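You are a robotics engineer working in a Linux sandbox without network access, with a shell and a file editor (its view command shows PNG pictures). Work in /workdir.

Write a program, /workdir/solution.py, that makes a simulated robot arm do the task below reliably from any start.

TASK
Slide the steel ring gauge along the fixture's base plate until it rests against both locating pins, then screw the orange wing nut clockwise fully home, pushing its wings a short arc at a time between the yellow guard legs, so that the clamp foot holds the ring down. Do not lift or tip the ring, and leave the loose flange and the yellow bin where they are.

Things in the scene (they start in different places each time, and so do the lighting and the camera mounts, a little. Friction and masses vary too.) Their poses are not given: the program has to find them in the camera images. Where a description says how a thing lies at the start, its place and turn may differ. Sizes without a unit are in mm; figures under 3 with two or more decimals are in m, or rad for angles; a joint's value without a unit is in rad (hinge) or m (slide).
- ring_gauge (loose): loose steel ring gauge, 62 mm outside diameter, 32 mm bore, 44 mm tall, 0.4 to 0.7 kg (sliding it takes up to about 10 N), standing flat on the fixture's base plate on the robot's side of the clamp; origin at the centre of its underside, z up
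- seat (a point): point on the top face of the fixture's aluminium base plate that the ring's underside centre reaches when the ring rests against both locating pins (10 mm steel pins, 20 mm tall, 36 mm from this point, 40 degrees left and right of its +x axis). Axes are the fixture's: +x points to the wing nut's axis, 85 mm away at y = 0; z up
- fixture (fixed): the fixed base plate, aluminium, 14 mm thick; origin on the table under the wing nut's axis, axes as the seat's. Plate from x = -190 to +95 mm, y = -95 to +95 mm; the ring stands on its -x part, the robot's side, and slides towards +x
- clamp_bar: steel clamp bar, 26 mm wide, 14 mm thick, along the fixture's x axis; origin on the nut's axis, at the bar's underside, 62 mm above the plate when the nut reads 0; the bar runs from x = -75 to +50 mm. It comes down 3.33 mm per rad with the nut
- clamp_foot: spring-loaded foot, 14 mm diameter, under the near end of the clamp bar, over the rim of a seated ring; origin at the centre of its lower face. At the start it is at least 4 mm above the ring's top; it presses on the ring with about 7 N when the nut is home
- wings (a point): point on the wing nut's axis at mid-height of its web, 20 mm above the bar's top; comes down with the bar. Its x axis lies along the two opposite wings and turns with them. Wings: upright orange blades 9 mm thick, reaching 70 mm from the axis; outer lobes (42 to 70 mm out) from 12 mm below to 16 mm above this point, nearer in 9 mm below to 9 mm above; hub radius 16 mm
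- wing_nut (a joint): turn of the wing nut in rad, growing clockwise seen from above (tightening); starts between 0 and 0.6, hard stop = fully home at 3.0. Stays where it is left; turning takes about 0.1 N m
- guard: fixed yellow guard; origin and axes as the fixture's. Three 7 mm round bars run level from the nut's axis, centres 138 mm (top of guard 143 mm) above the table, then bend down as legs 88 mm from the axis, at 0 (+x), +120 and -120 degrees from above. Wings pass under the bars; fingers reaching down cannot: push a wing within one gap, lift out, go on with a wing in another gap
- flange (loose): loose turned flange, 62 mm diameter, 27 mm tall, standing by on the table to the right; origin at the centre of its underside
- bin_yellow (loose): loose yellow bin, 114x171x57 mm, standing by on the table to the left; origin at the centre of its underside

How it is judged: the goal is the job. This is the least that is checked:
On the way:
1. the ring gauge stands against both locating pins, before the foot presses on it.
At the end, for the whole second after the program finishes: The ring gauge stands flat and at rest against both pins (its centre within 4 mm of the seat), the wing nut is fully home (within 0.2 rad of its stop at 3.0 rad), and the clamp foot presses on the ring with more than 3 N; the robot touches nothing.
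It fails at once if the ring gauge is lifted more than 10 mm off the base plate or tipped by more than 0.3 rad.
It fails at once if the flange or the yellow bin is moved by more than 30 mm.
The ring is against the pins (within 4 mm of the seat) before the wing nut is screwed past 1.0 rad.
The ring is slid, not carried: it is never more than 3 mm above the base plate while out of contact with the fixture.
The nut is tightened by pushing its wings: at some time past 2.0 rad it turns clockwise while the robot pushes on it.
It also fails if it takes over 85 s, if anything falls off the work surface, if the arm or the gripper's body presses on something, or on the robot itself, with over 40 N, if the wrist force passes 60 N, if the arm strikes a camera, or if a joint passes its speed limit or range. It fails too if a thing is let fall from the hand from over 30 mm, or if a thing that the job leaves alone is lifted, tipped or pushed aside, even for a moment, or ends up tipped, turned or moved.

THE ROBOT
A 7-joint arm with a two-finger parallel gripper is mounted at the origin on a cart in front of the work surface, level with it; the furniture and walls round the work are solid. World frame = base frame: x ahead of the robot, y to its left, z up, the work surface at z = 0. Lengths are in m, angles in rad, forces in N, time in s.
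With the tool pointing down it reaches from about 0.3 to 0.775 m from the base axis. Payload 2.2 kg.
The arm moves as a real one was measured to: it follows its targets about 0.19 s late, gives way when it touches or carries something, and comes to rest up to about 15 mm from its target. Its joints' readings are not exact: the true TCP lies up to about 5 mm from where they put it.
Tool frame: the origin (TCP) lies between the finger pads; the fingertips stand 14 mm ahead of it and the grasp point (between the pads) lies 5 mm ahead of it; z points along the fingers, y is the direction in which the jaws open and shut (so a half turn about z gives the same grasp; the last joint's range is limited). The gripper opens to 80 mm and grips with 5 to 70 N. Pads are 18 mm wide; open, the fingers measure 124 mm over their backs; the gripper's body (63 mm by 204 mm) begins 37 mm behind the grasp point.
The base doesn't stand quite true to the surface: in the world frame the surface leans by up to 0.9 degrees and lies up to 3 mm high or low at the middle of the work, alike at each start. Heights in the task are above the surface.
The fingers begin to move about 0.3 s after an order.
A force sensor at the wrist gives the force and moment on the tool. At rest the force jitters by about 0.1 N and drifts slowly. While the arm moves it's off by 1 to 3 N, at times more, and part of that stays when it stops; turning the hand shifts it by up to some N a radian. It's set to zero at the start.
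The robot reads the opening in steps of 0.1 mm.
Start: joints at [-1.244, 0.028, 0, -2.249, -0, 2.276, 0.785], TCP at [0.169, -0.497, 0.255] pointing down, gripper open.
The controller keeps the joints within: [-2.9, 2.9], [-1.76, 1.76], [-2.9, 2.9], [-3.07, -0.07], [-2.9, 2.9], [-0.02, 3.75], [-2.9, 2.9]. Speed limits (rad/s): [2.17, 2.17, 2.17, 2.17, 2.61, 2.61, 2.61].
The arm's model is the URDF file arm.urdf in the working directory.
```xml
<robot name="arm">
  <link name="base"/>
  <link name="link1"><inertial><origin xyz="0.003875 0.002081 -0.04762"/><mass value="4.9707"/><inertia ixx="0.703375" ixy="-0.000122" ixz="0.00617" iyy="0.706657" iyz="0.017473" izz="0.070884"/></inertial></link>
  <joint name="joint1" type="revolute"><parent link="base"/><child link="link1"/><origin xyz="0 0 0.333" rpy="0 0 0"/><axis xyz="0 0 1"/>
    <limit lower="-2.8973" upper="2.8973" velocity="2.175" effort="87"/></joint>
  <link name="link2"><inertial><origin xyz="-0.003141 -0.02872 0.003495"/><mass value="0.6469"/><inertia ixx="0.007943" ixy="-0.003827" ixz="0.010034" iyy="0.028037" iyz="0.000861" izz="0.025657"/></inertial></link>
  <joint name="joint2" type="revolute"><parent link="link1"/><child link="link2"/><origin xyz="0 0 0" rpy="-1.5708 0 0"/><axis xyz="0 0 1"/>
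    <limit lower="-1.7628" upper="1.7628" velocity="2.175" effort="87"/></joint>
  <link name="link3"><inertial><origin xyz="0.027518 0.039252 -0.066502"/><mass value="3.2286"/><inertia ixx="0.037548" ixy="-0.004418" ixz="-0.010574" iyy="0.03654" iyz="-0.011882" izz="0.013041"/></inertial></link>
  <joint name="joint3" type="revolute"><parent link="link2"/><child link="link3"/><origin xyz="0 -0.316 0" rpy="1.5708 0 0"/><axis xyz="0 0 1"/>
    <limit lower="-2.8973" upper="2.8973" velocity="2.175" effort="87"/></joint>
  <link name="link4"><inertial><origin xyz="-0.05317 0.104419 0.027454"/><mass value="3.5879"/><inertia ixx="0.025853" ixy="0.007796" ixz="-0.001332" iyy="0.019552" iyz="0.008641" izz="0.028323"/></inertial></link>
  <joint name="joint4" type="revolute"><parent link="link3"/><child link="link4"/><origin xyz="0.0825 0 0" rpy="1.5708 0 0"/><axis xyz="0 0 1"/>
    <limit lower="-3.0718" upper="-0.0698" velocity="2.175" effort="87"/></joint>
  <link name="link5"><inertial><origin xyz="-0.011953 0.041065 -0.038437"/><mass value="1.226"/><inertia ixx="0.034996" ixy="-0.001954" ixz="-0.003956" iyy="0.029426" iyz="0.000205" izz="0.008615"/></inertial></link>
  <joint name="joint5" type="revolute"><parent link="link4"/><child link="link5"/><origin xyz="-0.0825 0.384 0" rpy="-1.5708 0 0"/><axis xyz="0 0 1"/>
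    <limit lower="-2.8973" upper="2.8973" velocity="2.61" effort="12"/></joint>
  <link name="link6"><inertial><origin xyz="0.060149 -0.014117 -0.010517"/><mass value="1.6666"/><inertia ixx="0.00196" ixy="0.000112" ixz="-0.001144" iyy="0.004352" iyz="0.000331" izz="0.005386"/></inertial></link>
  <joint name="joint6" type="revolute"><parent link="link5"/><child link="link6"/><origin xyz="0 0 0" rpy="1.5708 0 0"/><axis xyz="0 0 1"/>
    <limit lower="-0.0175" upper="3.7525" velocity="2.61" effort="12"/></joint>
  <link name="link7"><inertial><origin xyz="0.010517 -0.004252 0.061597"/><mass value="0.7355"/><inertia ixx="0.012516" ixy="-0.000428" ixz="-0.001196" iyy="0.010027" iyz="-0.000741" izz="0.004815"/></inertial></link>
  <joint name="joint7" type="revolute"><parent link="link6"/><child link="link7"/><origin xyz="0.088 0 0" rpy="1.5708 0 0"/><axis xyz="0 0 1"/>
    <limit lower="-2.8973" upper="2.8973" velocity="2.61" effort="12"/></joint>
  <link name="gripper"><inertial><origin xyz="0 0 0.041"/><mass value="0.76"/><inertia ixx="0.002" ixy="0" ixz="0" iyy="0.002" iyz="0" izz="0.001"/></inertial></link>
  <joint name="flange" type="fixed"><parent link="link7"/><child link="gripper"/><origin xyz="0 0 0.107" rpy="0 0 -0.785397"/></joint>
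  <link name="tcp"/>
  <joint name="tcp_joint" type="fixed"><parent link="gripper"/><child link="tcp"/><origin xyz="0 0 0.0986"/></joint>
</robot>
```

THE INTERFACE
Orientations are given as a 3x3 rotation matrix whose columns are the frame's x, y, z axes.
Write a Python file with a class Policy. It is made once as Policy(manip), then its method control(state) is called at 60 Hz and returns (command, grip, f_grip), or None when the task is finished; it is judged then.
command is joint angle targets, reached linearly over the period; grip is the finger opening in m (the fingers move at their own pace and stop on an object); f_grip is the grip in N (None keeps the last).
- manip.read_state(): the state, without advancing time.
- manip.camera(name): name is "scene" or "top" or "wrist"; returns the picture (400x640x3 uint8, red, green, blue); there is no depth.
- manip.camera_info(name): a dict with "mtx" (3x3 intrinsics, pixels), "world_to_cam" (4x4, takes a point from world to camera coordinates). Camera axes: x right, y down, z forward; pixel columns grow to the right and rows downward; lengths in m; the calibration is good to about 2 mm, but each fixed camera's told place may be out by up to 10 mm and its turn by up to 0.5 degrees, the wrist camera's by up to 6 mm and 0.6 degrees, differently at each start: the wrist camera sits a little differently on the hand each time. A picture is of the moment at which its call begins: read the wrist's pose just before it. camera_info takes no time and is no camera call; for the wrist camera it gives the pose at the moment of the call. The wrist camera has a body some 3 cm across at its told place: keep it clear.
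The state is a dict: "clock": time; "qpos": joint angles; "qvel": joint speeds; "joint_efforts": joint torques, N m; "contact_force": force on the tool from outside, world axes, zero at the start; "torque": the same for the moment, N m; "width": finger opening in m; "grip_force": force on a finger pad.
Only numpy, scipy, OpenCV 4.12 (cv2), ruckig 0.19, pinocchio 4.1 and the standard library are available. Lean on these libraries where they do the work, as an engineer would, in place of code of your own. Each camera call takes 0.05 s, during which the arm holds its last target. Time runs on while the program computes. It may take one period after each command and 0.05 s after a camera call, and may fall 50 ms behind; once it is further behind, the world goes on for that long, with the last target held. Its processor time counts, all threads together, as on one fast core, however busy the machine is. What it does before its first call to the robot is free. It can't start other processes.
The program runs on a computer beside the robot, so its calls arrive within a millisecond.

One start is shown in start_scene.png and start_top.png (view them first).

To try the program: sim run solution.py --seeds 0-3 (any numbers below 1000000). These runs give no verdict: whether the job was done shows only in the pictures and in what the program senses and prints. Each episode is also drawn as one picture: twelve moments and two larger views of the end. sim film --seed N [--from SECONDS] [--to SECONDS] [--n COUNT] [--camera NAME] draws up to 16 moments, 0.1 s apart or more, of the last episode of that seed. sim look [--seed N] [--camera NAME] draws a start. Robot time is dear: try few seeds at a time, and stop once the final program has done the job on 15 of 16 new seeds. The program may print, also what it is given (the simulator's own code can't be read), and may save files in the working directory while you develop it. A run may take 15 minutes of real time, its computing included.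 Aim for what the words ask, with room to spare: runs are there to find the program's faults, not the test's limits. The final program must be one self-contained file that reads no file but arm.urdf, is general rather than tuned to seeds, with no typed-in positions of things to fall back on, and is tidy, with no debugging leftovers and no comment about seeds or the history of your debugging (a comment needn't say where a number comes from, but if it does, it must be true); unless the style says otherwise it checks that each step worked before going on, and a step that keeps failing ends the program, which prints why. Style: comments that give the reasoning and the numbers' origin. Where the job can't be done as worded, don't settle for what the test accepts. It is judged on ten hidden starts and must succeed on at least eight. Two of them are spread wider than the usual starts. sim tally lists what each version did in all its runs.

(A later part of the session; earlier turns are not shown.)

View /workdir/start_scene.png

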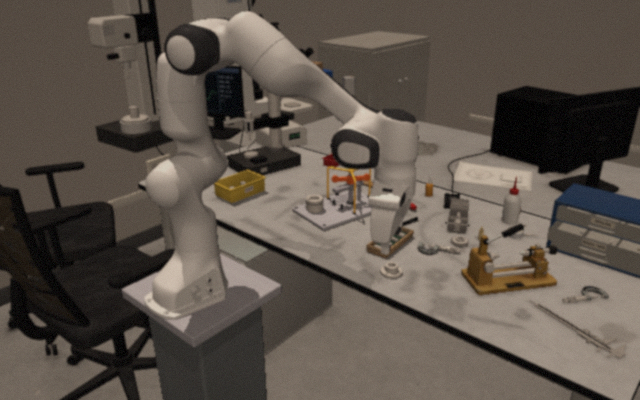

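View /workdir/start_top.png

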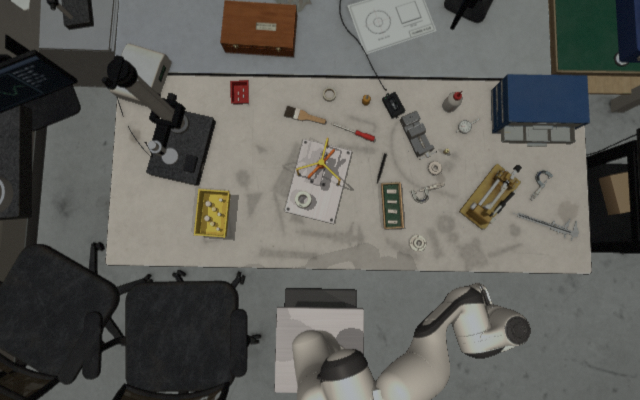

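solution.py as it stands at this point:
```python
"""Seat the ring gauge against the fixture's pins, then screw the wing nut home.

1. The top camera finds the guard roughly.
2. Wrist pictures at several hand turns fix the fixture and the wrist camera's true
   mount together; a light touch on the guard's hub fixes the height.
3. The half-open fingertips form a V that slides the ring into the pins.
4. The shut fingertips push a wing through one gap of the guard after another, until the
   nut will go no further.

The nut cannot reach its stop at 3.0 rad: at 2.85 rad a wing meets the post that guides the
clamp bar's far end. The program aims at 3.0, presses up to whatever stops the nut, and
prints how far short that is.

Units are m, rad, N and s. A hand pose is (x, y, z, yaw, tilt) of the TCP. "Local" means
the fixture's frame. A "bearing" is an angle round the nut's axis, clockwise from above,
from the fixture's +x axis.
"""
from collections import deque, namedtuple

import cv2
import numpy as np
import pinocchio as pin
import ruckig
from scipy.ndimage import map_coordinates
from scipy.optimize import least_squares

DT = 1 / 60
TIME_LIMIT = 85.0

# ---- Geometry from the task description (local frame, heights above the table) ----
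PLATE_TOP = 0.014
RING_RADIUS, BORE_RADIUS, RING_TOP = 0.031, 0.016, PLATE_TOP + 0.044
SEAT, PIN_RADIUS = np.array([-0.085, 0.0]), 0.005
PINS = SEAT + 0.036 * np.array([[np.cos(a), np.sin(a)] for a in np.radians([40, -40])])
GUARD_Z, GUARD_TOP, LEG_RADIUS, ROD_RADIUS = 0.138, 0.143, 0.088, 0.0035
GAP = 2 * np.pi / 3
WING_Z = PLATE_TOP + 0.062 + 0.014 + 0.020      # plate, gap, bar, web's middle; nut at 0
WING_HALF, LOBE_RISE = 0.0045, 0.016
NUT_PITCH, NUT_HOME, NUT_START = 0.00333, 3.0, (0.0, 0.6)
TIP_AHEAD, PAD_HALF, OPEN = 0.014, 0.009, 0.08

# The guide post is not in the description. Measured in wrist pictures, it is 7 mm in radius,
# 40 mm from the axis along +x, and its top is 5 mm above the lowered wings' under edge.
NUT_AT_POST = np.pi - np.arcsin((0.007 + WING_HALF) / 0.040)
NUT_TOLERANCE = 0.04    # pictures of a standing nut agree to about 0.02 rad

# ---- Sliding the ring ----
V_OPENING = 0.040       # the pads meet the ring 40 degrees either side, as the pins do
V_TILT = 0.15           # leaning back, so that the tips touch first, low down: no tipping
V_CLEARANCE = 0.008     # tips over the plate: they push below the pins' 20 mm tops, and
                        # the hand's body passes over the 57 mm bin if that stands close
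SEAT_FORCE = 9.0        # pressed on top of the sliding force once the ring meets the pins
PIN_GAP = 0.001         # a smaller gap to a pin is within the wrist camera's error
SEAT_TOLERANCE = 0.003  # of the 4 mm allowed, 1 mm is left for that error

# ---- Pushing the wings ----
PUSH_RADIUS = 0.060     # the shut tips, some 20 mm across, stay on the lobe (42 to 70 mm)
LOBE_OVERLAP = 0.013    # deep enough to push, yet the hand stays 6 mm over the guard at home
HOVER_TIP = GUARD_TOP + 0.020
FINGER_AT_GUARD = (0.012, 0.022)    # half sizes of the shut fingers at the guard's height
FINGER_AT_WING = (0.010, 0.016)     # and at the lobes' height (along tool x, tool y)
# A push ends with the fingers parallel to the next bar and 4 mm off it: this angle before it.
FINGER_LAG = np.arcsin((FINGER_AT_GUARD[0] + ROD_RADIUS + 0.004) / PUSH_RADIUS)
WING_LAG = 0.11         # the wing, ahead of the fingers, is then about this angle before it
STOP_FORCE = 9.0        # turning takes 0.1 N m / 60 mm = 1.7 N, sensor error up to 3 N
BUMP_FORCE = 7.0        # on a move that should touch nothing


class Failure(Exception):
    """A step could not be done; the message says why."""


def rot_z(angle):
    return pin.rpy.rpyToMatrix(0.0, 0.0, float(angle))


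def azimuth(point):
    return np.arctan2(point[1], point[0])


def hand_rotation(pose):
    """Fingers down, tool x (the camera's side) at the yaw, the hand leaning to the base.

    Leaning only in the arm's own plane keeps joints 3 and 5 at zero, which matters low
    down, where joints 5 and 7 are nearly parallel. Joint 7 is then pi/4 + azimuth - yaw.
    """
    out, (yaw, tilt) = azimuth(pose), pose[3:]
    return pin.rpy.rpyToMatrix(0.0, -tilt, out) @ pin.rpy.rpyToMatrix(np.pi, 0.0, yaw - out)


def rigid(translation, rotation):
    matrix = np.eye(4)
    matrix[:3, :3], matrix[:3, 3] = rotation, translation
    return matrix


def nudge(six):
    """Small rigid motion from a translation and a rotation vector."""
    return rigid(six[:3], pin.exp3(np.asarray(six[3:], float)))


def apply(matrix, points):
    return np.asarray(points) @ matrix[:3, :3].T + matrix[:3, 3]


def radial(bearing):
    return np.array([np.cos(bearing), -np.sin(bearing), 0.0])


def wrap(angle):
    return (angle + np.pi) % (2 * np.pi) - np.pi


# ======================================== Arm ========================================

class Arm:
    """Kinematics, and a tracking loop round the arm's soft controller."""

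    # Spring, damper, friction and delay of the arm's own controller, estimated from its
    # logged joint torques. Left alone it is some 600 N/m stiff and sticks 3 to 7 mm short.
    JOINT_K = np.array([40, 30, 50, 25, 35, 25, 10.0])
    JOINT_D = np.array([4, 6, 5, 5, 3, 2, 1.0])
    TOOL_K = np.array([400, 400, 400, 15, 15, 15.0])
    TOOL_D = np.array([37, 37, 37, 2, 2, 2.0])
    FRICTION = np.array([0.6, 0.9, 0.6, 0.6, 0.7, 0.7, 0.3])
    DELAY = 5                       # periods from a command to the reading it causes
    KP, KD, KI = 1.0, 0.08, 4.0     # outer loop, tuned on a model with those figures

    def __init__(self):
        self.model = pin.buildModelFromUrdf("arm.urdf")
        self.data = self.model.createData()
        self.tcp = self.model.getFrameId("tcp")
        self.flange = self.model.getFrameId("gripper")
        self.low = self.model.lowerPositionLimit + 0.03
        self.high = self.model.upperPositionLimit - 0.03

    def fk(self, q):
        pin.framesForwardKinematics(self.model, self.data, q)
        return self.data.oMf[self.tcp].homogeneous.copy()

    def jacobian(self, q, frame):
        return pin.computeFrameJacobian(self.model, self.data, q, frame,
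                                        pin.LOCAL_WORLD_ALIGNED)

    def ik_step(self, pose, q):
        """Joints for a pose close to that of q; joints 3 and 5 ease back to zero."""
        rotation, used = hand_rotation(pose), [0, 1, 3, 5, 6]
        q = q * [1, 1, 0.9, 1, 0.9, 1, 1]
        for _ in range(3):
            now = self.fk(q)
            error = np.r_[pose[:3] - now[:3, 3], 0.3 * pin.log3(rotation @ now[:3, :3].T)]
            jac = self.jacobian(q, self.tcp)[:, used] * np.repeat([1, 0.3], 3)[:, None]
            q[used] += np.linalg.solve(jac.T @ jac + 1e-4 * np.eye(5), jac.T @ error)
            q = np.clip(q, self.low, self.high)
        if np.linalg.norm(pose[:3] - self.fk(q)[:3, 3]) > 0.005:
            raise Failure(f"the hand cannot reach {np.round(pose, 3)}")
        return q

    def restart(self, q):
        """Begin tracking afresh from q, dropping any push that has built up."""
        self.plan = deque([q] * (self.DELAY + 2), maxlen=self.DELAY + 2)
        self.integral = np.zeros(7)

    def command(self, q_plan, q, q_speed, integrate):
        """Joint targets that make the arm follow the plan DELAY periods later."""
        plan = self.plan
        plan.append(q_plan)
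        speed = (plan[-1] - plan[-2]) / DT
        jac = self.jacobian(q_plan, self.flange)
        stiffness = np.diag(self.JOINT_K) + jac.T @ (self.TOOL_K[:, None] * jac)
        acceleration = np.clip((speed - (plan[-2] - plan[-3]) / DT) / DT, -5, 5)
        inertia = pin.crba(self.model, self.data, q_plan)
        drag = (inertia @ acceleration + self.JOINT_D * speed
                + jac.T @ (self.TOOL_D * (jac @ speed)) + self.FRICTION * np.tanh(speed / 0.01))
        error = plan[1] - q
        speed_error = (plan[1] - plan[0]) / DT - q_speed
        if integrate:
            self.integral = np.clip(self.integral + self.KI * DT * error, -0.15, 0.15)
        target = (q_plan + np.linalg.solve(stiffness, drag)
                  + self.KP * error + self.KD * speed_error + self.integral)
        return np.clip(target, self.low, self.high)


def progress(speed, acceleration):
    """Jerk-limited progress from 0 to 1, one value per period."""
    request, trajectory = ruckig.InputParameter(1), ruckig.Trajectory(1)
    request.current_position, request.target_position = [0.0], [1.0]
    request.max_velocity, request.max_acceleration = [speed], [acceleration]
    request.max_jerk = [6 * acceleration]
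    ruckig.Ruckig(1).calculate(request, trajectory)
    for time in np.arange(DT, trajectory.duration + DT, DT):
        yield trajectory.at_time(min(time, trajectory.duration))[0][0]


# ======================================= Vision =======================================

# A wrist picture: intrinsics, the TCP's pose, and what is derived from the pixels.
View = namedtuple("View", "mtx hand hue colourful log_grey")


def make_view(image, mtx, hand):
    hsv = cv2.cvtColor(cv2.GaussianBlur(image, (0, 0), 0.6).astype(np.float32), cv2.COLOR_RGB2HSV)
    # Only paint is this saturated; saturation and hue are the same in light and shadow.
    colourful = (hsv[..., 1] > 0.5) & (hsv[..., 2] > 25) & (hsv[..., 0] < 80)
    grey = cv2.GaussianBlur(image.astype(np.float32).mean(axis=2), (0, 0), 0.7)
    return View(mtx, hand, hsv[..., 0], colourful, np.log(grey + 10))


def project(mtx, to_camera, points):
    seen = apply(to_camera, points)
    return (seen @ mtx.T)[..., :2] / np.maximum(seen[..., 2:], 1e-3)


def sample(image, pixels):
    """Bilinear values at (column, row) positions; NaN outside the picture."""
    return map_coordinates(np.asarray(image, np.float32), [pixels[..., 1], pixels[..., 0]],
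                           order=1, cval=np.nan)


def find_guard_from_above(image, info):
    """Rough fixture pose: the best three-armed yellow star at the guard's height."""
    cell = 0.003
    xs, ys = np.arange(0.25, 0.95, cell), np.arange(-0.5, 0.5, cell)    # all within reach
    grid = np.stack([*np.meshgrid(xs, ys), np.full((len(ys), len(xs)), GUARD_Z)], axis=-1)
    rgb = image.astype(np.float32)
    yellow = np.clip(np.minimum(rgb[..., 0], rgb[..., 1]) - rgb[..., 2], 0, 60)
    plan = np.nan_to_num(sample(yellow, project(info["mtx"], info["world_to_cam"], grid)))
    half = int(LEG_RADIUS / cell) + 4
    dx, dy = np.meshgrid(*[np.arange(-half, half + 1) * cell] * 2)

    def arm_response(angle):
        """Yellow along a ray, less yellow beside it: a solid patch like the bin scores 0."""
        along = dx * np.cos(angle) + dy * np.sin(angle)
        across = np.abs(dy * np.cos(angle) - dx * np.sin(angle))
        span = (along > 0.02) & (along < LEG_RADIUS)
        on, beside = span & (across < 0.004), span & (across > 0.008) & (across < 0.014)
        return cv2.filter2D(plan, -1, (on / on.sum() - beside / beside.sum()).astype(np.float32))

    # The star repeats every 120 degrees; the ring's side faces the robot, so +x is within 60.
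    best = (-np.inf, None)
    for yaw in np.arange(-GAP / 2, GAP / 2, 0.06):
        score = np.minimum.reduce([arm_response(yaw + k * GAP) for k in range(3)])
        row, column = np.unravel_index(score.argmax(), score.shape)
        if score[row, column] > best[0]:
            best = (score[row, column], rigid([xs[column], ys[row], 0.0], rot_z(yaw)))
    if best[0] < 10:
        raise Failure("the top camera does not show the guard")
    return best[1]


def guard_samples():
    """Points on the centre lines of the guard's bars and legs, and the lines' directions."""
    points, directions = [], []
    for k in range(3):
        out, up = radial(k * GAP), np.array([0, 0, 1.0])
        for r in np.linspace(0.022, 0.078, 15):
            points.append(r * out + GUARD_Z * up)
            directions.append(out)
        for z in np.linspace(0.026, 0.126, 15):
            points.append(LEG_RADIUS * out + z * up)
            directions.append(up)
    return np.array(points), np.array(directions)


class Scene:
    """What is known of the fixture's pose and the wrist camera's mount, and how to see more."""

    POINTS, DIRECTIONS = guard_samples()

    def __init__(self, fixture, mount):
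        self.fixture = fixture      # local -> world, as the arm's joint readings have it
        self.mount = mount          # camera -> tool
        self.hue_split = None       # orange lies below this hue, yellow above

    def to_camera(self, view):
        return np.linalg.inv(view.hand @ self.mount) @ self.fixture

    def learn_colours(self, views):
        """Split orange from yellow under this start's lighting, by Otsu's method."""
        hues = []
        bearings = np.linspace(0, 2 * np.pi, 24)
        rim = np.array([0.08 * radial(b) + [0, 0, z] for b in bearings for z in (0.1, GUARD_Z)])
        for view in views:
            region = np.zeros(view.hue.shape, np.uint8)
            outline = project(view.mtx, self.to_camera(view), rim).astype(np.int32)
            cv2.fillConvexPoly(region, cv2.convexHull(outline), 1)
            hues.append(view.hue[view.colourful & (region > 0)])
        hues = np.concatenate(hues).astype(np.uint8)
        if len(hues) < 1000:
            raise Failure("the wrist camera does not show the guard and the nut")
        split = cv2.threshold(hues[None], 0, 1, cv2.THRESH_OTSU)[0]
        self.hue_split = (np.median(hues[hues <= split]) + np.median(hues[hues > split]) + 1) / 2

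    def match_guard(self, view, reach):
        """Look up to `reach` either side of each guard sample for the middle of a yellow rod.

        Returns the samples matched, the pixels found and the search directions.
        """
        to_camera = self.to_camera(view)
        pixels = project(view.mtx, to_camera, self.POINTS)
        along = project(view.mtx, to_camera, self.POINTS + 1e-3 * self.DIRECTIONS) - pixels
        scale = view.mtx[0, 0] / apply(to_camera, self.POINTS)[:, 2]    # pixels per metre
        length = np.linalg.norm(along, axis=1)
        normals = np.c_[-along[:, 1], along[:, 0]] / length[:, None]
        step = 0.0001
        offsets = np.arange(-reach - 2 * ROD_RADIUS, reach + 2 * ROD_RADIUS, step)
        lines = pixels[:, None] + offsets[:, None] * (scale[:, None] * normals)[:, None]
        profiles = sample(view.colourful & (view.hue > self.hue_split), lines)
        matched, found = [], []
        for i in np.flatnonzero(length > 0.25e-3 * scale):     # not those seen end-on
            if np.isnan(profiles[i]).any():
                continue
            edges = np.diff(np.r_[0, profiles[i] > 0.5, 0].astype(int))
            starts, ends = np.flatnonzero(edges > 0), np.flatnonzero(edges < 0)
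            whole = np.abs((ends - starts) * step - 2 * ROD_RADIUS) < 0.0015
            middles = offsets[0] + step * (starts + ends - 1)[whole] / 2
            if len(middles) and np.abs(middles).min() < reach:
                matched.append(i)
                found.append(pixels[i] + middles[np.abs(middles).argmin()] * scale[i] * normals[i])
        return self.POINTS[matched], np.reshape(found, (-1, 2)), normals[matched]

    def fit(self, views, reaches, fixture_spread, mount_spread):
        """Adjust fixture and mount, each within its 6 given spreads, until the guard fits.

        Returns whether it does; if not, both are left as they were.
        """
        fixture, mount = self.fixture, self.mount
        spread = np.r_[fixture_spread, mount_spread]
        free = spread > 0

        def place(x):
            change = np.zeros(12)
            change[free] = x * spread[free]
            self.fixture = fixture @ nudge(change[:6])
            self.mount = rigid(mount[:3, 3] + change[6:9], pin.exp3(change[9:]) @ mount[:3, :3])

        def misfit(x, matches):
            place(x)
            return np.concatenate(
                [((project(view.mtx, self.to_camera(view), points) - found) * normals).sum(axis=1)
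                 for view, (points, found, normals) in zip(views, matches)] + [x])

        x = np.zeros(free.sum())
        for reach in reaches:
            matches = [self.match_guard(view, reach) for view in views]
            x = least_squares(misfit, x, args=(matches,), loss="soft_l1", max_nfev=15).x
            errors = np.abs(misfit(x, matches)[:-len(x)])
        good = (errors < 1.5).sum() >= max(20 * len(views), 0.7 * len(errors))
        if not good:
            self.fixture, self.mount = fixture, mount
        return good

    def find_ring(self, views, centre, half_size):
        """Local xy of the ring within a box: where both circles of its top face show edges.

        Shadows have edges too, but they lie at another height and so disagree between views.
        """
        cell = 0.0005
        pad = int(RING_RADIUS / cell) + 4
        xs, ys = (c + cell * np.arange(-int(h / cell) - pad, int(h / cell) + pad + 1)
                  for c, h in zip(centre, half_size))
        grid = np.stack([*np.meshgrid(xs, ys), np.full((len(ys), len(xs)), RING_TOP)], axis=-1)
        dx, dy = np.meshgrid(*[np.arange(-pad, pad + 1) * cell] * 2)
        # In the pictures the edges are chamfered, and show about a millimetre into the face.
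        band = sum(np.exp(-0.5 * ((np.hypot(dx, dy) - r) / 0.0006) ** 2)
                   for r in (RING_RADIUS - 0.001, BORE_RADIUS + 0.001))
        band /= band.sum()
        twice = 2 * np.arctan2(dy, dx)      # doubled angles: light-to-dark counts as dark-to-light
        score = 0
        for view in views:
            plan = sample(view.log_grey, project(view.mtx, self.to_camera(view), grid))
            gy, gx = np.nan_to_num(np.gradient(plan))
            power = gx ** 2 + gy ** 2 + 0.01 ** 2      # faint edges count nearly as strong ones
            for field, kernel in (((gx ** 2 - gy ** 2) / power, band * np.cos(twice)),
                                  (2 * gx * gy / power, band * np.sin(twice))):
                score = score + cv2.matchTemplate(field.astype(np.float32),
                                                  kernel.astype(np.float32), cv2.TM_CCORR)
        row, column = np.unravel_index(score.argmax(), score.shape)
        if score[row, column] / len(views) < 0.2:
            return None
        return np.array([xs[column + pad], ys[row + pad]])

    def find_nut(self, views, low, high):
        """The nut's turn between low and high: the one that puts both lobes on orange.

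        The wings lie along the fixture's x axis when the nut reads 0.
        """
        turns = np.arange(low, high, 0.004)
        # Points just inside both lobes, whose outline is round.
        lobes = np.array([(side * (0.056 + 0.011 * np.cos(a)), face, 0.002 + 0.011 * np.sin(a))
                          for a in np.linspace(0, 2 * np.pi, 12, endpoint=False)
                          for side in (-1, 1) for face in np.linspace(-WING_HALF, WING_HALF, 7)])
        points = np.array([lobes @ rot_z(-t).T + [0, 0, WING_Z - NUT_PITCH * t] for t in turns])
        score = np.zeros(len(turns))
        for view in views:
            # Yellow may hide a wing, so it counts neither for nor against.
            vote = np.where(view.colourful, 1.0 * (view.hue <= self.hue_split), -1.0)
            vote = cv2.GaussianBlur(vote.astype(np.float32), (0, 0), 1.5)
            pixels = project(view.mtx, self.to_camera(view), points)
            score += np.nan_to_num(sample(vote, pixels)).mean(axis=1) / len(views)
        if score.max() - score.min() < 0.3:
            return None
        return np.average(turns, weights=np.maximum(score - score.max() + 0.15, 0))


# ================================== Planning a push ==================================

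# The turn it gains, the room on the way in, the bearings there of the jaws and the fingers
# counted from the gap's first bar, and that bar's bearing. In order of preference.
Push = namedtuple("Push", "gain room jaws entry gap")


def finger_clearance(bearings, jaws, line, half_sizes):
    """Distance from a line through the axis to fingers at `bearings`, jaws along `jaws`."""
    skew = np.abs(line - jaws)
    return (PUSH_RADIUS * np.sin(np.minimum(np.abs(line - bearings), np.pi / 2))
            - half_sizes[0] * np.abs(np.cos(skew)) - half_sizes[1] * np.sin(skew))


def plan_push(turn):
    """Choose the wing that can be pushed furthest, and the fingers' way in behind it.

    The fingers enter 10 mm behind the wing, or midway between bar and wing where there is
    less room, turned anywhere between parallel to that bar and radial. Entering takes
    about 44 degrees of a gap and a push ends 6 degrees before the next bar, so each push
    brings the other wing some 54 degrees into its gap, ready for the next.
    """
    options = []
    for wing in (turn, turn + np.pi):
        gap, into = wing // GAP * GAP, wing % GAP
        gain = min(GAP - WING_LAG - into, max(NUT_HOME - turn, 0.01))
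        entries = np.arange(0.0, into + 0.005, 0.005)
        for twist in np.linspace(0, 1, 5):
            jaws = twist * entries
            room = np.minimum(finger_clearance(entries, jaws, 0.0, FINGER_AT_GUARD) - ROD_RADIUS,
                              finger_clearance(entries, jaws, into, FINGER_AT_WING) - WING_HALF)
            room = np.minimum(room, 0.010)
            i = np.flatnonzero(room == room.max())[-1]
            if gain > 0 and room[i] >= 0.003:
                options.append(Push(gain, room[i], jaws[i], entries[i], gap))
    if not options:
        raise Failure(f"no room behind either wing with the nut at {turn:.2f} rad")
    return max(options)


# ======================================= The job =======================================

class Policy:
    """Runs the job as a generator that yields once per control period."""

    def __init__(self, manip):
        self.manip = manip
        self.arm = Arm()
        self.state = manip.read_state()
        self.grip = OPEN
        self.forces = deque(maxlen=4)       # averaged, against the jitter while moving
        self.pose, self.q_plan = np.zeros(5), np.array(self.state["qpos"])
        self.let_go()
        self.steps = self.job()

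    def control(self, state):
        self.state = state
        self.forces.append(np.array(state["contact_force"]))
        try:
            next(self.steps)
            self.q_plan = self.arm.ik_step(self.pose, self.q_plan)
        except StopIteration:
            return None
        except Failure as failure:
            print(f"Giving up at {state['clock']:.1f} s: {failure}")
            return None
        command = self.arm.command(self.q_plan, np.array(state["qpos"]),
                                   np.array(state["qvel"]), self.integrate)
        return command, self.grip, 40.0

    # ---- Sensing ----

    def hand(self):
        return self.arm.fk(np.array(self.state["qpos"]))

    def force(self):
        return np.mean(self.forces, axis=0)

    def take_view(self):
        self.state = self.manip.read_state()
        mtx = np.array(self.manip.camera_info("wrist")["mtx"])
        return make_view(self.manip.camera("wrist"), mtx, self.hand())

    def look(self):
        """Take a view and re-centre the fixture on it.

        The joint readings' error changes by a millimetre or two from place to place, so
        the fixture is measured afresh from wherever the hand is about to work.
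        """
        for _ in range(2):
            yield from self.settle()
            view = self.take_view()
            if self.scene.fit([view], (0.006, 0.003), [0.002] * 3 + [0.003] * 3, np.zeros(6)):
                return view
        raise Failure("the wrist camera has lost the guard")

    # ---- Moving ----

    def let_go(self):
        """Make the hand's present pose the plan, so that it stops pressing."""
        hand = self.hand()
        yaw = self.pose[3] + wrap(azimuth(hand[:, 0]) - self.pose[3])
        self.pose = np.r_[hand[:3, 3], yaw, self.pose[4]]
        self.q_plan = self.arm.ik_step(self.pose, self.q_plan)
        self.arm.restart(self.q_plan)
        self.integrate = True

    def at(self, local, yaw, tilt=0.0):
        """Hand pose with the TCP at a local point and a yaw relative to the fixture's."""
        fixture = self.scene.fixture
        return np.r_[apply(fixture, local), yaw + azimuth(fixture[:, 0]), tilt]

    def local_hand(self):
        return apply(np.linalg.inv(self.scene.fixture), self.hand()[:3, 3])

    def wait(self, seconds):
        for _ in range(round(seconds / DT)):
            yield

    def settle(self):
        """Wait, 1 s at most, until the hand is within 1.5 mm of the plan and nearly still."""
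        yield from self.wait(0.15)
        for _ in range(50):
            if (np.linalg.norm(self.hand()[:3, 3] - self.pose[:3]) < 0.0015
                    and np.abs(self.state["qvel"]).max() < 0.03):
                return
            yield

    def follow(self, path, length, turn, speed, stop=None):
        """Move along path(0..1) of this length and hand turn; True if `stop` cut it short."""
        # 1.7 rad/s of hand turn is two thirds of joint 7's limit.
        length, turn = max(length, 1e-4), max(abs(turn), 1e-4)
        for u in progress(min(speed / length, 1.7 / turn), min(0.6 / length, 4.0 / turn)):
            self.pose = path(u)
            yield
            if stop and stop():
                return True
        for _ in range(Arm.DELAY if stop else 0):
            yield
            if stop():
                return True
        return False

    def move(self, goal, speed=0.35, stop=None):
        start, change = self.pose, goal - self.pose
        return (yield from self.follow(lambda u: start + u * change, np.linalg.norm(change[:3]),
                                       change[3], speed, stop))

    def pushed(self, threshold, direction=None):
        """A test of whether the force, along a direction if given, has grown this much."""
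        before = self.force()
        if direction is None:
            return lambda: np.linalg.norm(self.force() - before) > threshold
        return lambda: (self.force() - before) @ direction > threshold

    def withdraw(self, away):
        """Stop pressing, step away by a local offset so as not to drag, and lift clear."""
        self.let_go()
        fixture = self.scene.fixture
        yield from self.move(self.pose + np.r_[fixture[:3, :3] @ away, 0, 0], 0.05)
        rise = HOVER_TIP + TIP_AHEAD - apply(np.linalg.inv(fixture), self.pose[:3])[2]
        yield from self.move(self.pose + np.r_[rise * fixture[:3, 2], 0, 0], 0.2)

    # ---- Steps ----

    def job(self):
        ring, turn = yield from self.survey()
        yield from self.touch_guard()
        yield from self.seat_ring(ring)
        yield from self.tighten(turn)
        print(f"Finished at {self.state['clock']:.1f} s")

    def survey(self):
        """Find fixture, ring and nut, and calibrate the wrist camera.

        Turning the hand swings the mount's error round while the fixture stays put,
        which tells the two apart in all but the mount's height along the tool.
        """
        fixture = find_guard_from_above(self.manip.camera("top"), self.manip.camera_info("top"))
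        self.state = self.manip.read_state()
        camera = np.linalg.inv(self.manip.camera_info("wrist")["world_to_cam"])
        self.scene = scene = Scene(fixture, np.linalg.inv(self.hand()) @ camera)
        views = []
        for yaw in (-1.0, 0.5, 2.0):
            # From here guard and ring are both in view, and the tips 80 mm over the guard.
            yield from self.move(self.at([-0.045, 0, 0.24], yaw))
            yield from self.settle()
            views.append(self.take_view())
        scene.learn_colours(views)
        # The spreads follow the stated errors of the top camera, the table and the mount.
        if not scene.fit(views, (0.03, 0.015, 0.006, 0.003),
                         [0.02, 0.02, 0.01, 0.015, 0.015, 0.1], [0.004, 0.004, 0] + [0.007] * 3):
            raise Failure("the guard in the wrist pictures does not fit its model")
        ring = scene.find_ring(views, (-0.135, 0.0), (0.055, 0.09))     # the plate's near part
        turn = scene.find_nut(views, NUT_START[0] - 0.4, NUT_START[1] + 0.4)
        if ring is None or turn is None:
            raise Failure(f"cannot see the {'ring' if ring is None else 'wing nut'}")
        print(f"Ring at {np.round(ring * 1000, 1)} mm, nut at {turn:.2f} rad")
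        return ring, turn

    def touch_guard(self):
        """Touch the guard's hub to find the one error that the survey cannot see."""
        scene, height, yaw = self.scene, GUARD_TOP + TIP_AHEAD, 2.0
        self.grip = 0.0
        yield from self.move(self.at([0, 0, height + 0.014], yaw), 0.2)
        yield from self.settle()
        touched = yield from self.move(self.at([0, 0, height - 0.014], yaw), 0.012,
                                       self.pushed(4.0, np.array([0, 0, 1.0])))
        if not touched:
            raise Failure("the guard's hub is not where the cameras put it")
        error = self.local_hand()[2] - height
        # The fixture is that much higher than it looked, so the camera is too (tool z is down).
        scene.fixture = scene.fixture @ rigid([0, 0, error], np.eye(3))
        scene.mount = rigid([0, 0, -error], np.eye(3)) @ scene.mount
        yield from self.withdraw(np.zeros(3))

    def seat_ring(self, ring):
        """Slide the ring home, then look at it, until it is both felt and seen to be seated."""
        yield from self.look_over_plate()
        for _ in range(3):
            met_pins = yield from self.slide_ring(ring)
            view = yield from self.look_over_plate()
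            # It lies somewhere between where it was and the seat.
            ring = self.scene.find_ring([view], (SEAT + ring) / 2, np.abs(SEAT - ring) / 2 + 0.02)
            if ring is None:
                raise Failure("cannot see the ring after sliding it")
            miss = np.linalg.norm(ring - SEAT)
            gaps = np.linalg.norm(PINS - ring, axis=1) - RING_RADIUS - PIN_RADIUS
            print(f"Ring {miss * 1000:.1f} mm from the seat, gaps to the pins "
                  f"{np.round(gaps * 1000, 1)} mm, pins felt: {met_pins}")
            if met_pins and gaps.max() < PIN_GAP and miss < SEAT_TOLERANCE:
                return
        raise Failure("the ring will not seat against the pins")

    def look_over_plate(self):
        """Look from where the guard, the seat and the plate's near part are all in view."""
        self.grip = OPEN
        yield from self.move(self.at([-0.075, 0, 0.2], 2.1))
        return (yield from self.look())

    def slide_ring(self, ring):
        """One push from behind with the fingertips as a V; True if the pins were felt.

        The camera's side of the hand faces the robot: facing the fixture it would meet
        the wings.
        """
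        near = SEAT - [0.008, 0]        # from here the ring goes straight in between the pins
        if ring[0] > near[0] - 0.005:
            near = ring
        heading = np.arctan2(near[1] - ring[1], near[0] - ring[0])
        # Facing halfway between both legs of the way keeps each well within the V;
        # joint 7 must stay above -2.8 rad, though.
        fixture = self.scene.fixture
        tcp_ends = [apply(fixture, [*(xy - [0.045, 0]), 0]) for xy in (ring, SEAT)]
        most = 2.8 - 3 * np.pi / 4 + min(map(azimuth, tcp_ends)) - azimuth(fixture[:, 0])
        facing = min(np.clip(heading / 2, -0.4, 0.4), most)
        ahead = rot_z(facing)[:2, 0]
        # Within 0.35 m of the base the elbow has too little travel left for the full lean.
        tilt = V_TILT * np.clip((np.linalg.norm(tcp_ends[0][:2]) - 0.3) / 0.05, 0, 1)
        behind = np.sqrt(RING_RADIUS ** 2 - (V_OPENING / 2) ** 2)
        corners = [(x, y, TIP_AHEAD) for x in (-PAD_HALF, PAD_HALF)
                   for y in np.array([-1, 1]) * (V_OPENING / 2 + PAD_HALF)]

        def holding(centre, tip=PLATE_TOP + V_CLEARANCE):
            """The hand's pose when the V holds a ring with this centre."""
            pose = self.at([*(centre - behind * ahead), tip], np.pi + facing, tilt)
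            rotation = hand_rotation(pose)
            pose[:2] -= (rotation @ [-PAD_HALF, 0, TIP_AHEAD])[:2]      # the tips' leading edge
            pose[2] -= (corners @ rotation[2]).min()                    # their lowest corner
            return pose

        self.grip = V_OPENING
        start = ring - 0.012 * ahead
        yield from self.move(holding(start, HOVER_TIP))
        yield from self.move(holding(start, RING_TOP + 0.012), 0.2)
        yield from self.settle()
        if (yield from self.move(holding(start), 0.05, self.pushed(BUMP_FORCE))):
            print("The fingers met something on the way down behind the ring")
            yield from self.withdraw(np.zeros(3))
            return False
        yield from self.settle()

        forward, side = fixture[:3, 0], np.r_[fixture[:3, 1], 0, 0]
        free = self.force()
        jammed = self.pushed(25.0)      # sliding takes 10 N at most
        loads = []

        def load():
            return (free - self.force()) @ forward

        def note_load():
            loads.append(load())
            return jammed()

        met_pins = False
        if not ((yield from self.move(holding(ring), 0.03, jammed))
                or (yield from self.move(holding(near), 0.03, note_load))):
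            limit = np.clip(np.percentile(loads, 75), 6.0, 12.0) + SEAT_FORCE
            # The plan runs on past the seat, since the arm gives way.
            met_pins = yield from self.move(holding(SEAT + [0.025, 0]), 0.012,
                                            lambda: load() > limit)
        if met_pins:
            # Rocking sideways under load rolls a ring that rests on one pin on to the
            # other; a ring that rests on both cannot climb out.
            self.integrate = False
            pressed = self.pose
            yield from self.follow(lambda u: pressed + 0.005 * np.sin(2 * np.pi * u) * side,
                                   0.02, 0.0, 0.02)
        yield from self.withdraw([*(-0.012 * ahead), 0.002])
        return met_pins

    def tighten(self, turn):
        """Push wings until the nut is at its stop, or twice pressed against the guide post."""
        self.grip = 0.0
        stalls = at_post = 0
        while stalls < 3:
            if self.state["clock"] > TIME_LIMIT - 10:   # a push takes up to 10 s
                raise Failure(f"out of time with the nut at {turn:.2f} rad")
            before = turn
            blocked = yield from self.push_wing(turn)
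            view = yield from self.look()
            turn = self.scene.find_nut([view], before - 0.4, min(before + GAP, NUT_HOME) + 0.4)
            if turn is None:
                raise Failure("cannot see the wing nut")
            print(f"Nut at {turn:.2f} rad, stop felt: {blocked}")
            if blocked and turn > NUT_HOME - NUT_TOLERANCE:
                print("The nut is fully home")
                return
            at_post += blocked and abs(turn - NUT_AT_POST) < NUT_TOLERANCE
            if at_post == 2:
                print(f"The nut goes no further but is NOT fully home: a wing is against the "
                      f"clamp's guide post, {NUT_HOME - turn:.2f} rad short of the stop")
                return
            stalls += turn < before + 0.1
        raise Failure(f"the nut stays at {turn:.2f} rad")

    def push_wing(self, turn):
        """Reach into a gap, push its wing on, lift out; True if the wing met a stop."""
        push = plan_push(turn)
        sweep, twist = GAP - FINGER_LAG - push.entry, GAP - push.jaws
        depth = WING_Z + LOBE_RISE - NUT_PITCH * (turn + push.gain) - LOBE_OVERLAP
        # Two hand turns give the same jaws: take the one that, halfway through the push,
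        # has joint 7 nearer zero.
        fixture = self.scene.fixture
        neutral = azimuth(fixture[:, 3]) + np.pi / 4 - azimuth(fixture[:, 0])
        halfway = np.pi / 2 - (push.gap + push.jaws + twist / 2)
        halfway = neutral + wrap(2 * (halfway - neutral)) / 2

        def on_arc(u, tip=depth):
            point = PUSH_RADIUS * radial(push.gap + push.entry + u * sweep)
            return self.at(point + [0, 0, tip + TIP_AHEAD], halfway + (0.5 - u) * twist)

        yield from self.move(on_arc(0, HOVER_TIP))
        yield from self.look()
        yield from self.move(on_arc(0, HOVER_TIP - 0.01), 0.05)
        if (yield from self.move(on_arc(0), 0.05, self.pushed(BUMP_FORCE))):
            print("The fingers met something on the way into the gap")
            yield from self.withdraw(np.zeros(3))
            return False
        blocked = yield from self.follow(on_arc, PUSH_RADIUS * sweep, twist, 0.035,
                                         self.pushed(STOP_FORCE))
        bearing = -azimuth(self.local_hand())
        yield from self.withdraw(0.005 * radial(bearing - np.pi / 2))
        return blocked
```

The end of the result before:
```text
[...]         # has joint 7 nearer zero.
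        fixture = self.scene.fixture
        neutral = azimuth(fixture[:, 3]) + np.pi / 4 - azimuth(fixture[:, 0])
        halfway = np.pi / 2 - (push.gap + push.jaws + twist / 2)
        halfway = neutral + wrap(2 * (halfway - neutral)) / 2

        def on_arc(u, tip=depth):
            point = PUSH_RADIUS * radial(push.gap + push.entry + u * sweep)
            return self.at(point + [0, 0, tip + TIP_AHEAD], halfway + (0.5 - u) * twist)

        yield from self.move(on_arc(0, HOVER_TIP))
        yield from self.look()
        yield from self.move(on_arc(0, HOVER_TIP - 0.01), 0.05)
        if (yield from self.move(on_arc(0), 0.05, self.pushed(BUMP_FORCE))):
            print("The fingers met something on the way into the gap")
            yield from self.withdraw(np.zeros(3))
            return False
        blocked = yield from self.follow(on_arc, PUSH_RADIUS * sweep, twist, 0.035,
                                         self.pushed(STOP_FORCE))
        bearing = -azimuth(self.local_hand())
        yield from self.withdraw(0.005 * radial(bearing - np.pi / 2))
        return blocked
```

```bash
cd /workdir; python3 - <<'E'
s=open('solution.py').read()
def rep(a,b):
    global s
    assert s.count(a)==1,a
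    s=s.replace(a,b)
def between(a,b,new):
    global s
    i=s.index(a); j=s.index(b,i) if b else len(s); s=s[:i]+new+s[j:]
rep('''V_OPENING = 0.040       # the pads meet the ring 40 degrees either side, as the pins do
''','''V_ANGLE = 0.7           # the pads meet the ring 40 degrees either side, as the pins do; the
                        # ring stays in the V on any heading within that angle
V_WIDEST = 1.15         # any wider and the V becomes a grasp
V_MAX_FACING = 0.4      # turned further, the hand's body would near the guard's legs
JOINT7_USABLE = 2.8     # of 2.9 rad, leaving the tracking loop some room
''')
between("    def slide_ring","        def holding",'''    def plan_slide(self, ring):
        """The slide's waypoint, the way the V faces, its half angle and the hand's lean.

        The camera's side of the hand faces the robot: facing the fixture it would meet
        the wings. That leaves joint 7 near its limit.
        """
        near = SEAT - [0.008, 0]        # from here the ring goes straight in between the pins
        if ring[0] > near[0] - 0.005:
            near = ring
        heading = azimuth(near - ring)
        fixture = self.scene.fixture
        tcp_ends = [apply(fixture, [*(xy - [0.045, 0]), 0]) for xy in (ring, SEAT)]
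        most = (JOINT7_USABLE - 3 * np.pi / 4
                + min(map(azimuth, tcp_ends)) - azimuth(fixture[:, 0]))
        # Facing halfway between both legs of the way keeps each well within the V.
        facing = min(np.clip(heading / 2, -V_MAX_FACING, V_MAX_FACING), most)
        skew = abs(heading - facing)
        half_angle = V_ANGLE if skew <= V_ANGLE else min(skew + 0.15, V_WIDEST)
        # Within 0.35 m of the base the elbow has too little travel left for the full lean.
        tilt = V_TILT * np.clip((np.linalg.norm(tcp_ends[0][:2]) - 0.3) / 0.05, 0, 1)
        return near, facing, half_angle, tilt

    def slide_ring(self, ring):
        """One push from behind with the fingertips as a V; True if the pins were felt.

        A widened V brings the hand's body too near the clamp bar to seat the ring, so it
        only takes the ring to the waypoint, for the next push to finish.
        """
        near, facing, half_angle, tilt = self.plan_slide(ring)
        fixture, ahead = self.scene.fixture, rot_z(facing)[:2, 0]
        behind, half_opening = RING_RADIUS * np.cos(half_angle), RING_RADIUS * np.sin(half_angle)
        corners = [(x, y, TIP_AHEAD) for x in (-PAD_HALF, PAD_HALF)
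                   for y in np.array([-1, 1]) * (half_opening + PAD_HALF)]

''')
rep("self.grip = V_OPENING","self.grip = 2 * half_opening")
between("        met_pins = False\n","            limit = np.clip",'''        stuck = ((yield from self.move(holding(ring), 0.03, jammed))
                 or (yield from self.move(holding(near), 0.03, note_load)))
        met_pins = False
        if not stuck and half_angle == V_ANGLE:
''')
rep("/ len(views) < 0.2:","/ len(views) < 0.3:       # a ring in full shadow scores about 0.5")
rep("(0.03, 0.015, 0.006, 0.003)","(0.04, 0.02, 0.01, 0.005, 0.003)")
rep("drag = (inertia","torque = (inertia"); rep("\n                + jac.T @ (self.TOOL_D * (jac @ speed)) + self.FRICTION * np.tanh(speed / 0.01))","\n                  + jac.T @ (self.TOOL_D * (jac @ speed)) + self.FRICTION * np.tanh(speed / 0.01))"); rep("stiffness, drag)","stiffness, torque)")
rep('''        """Joint targets that make the arm follow the plan DELAY periods later."""''','''        """Joint targets that make the arm follow the plan DELAY periods later.

        The target is offset so that the arm's springs supply the torque the motion needs;
        feedback on the readings removes what is left.
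        """''')
rep('''FINGER_AT_GUARD = (0.012, 0.022)    # half sizes of the shut fingers at the guard's height
FINGER_AT_WING = (0.010, 0.016)     # and at the lobes' height (along tool x, tool y)
''','''# Half sizes of the shut fingers along tool x and y, estimated generously from the 18 mm pads
# and the 22 mm thick roots, at the height of the guard and of the lobes.
FINGER_AT_GUARD, FINGER_AT_WING = (0.012, 0.022), (0.010, 0.016)
''')
open('solution.py','w').write(s)
E
cat > dev/v6.py <<'E'
import sys,pickle; sys.path.insert(0,'.')
from solution import *
rng=np.random.default_rng(0)
for fn in sys.argv[1:]:
    R,L=pickle.load(open(fn,'rb')); V=[make_view(r['im'],r['mtx'],r['hand']) for r in R[:3]]; out=[]
    F0=R[3]['F']
    for k in range(10):
        a=k*.628; S=Scene(rigid(np.r_[F0[:2,3]+.032*np.array([np.cos(a),np.sin(a)]),0],rot_z(azimuth(F0[:,0])+rng.choice([-.09,.09]))),R[0]['M']); S.learn_colours(V)
        ok=S.fit(V,(0.04, 0.02, 0.01, 0.005, 0.003),[0.02, 0.02, 0.01, 0.015, 0.015, 0.1], [0.004, 0.004, 0] + [0.007] * 3)
        out.append((bool(ok),round(float(np.linalg.norm(S.fixture[:2,3]-F0[:2,3])*1e3),1)))
    print(out)
E
python3 dev/v6.py dev/run_676_085.pkl dev/run_655_238.pkl dev/run_517_175.pkl
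(cat solution.py dev/tail.py; echo "JOINT7_USABLE=2.2") > dev/d.py; sim run dev/d.py --seeds 20
```

```text
[(True, 0.1), (True, 0.1), (True, 0.0), (True, 0.1), (True, 0.0), (True, 0.0), (True, 0.1), (True, 0.0), (True, 0.1), (True, 0.0)]
[(True, 0.1), (True, 0.1), (True, 0.1), (True, 0.1), (True, 0.1), (True, 0.1), (True, 0.1), (True, 0.1), (True, 0.1), (True, 0.1)]
[(True, 0.0), (True, 0.0), (True, 0.0), (True, 0.0), (True, 0.0), (True, 0.0), (True, 0.0), (True, 0.0), (True, 0.0), (True, 0.0)]
seed 20: ran (60.87 s, 0.35 s of it while the program computed)
  peaks (forces smoothed over 0.04 s; joint_speed as a share of its limit): {'wrist_N': 24.59, 'joint_speed': 0.74}
  printed:
    Ring at [-137.   -41.5] mm, nut at 0.49 rad
      touch t=10.2 -2.3 fix [0.6451 0.0609 0.0038] [-0.0152  0.0101  0.9998] 0.015 mount [-1.1 -0.7  2.3]
      look t=11.9 [-0.5  1.   0.4] 55
      look t=21.6 [ 0.1 -0.  -0. ] 57
    Ring 9.6 mm from the seat, gaps to the pins [9.1 5.6] mm, pins felt: False
      look t=31.9 [ 0.  -0.1 -0. ] 55
    Ring 0.6 mm from the seat, gaps to the pins [-0.6 -0.1] mm, pins felt: True
      look t=33.0 [ 0.   0.3 -0.4] 52
      look t=37.9 [0.3 0.3 0.5] 61
    Nut at 0.96 rad, stop felt: False
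      look t=39.3 [-0.2 -1.6 -1.7] 70
      look t=45.2 [-0.6 -0.1  0.3] 55
    Nut at 1.99 rad, stop felt: False
      look t=46.6 [1.2 1.5 1.2] 53
      look t=52.2 [-0.2 -0.9 -0.7] 62
    Nut at 2.85 rad, stop felt: True
      look t=55.3 [ 0.1  0.4 -0.2] 48
      look t=59.5 [ 0.2 -0.2  0.3] 46
    Nut at 2.85 rad, stop felt: True
    The nut goes no further but is NOT fully home: a wing is against the clamp's guide post, 0.15 rad short of the stop
    Finished at 59.5 s
    dev/run_637_055.pkl
seed 20 drawn, picture: /workdir/pics/film_9_20.png
1 run
```

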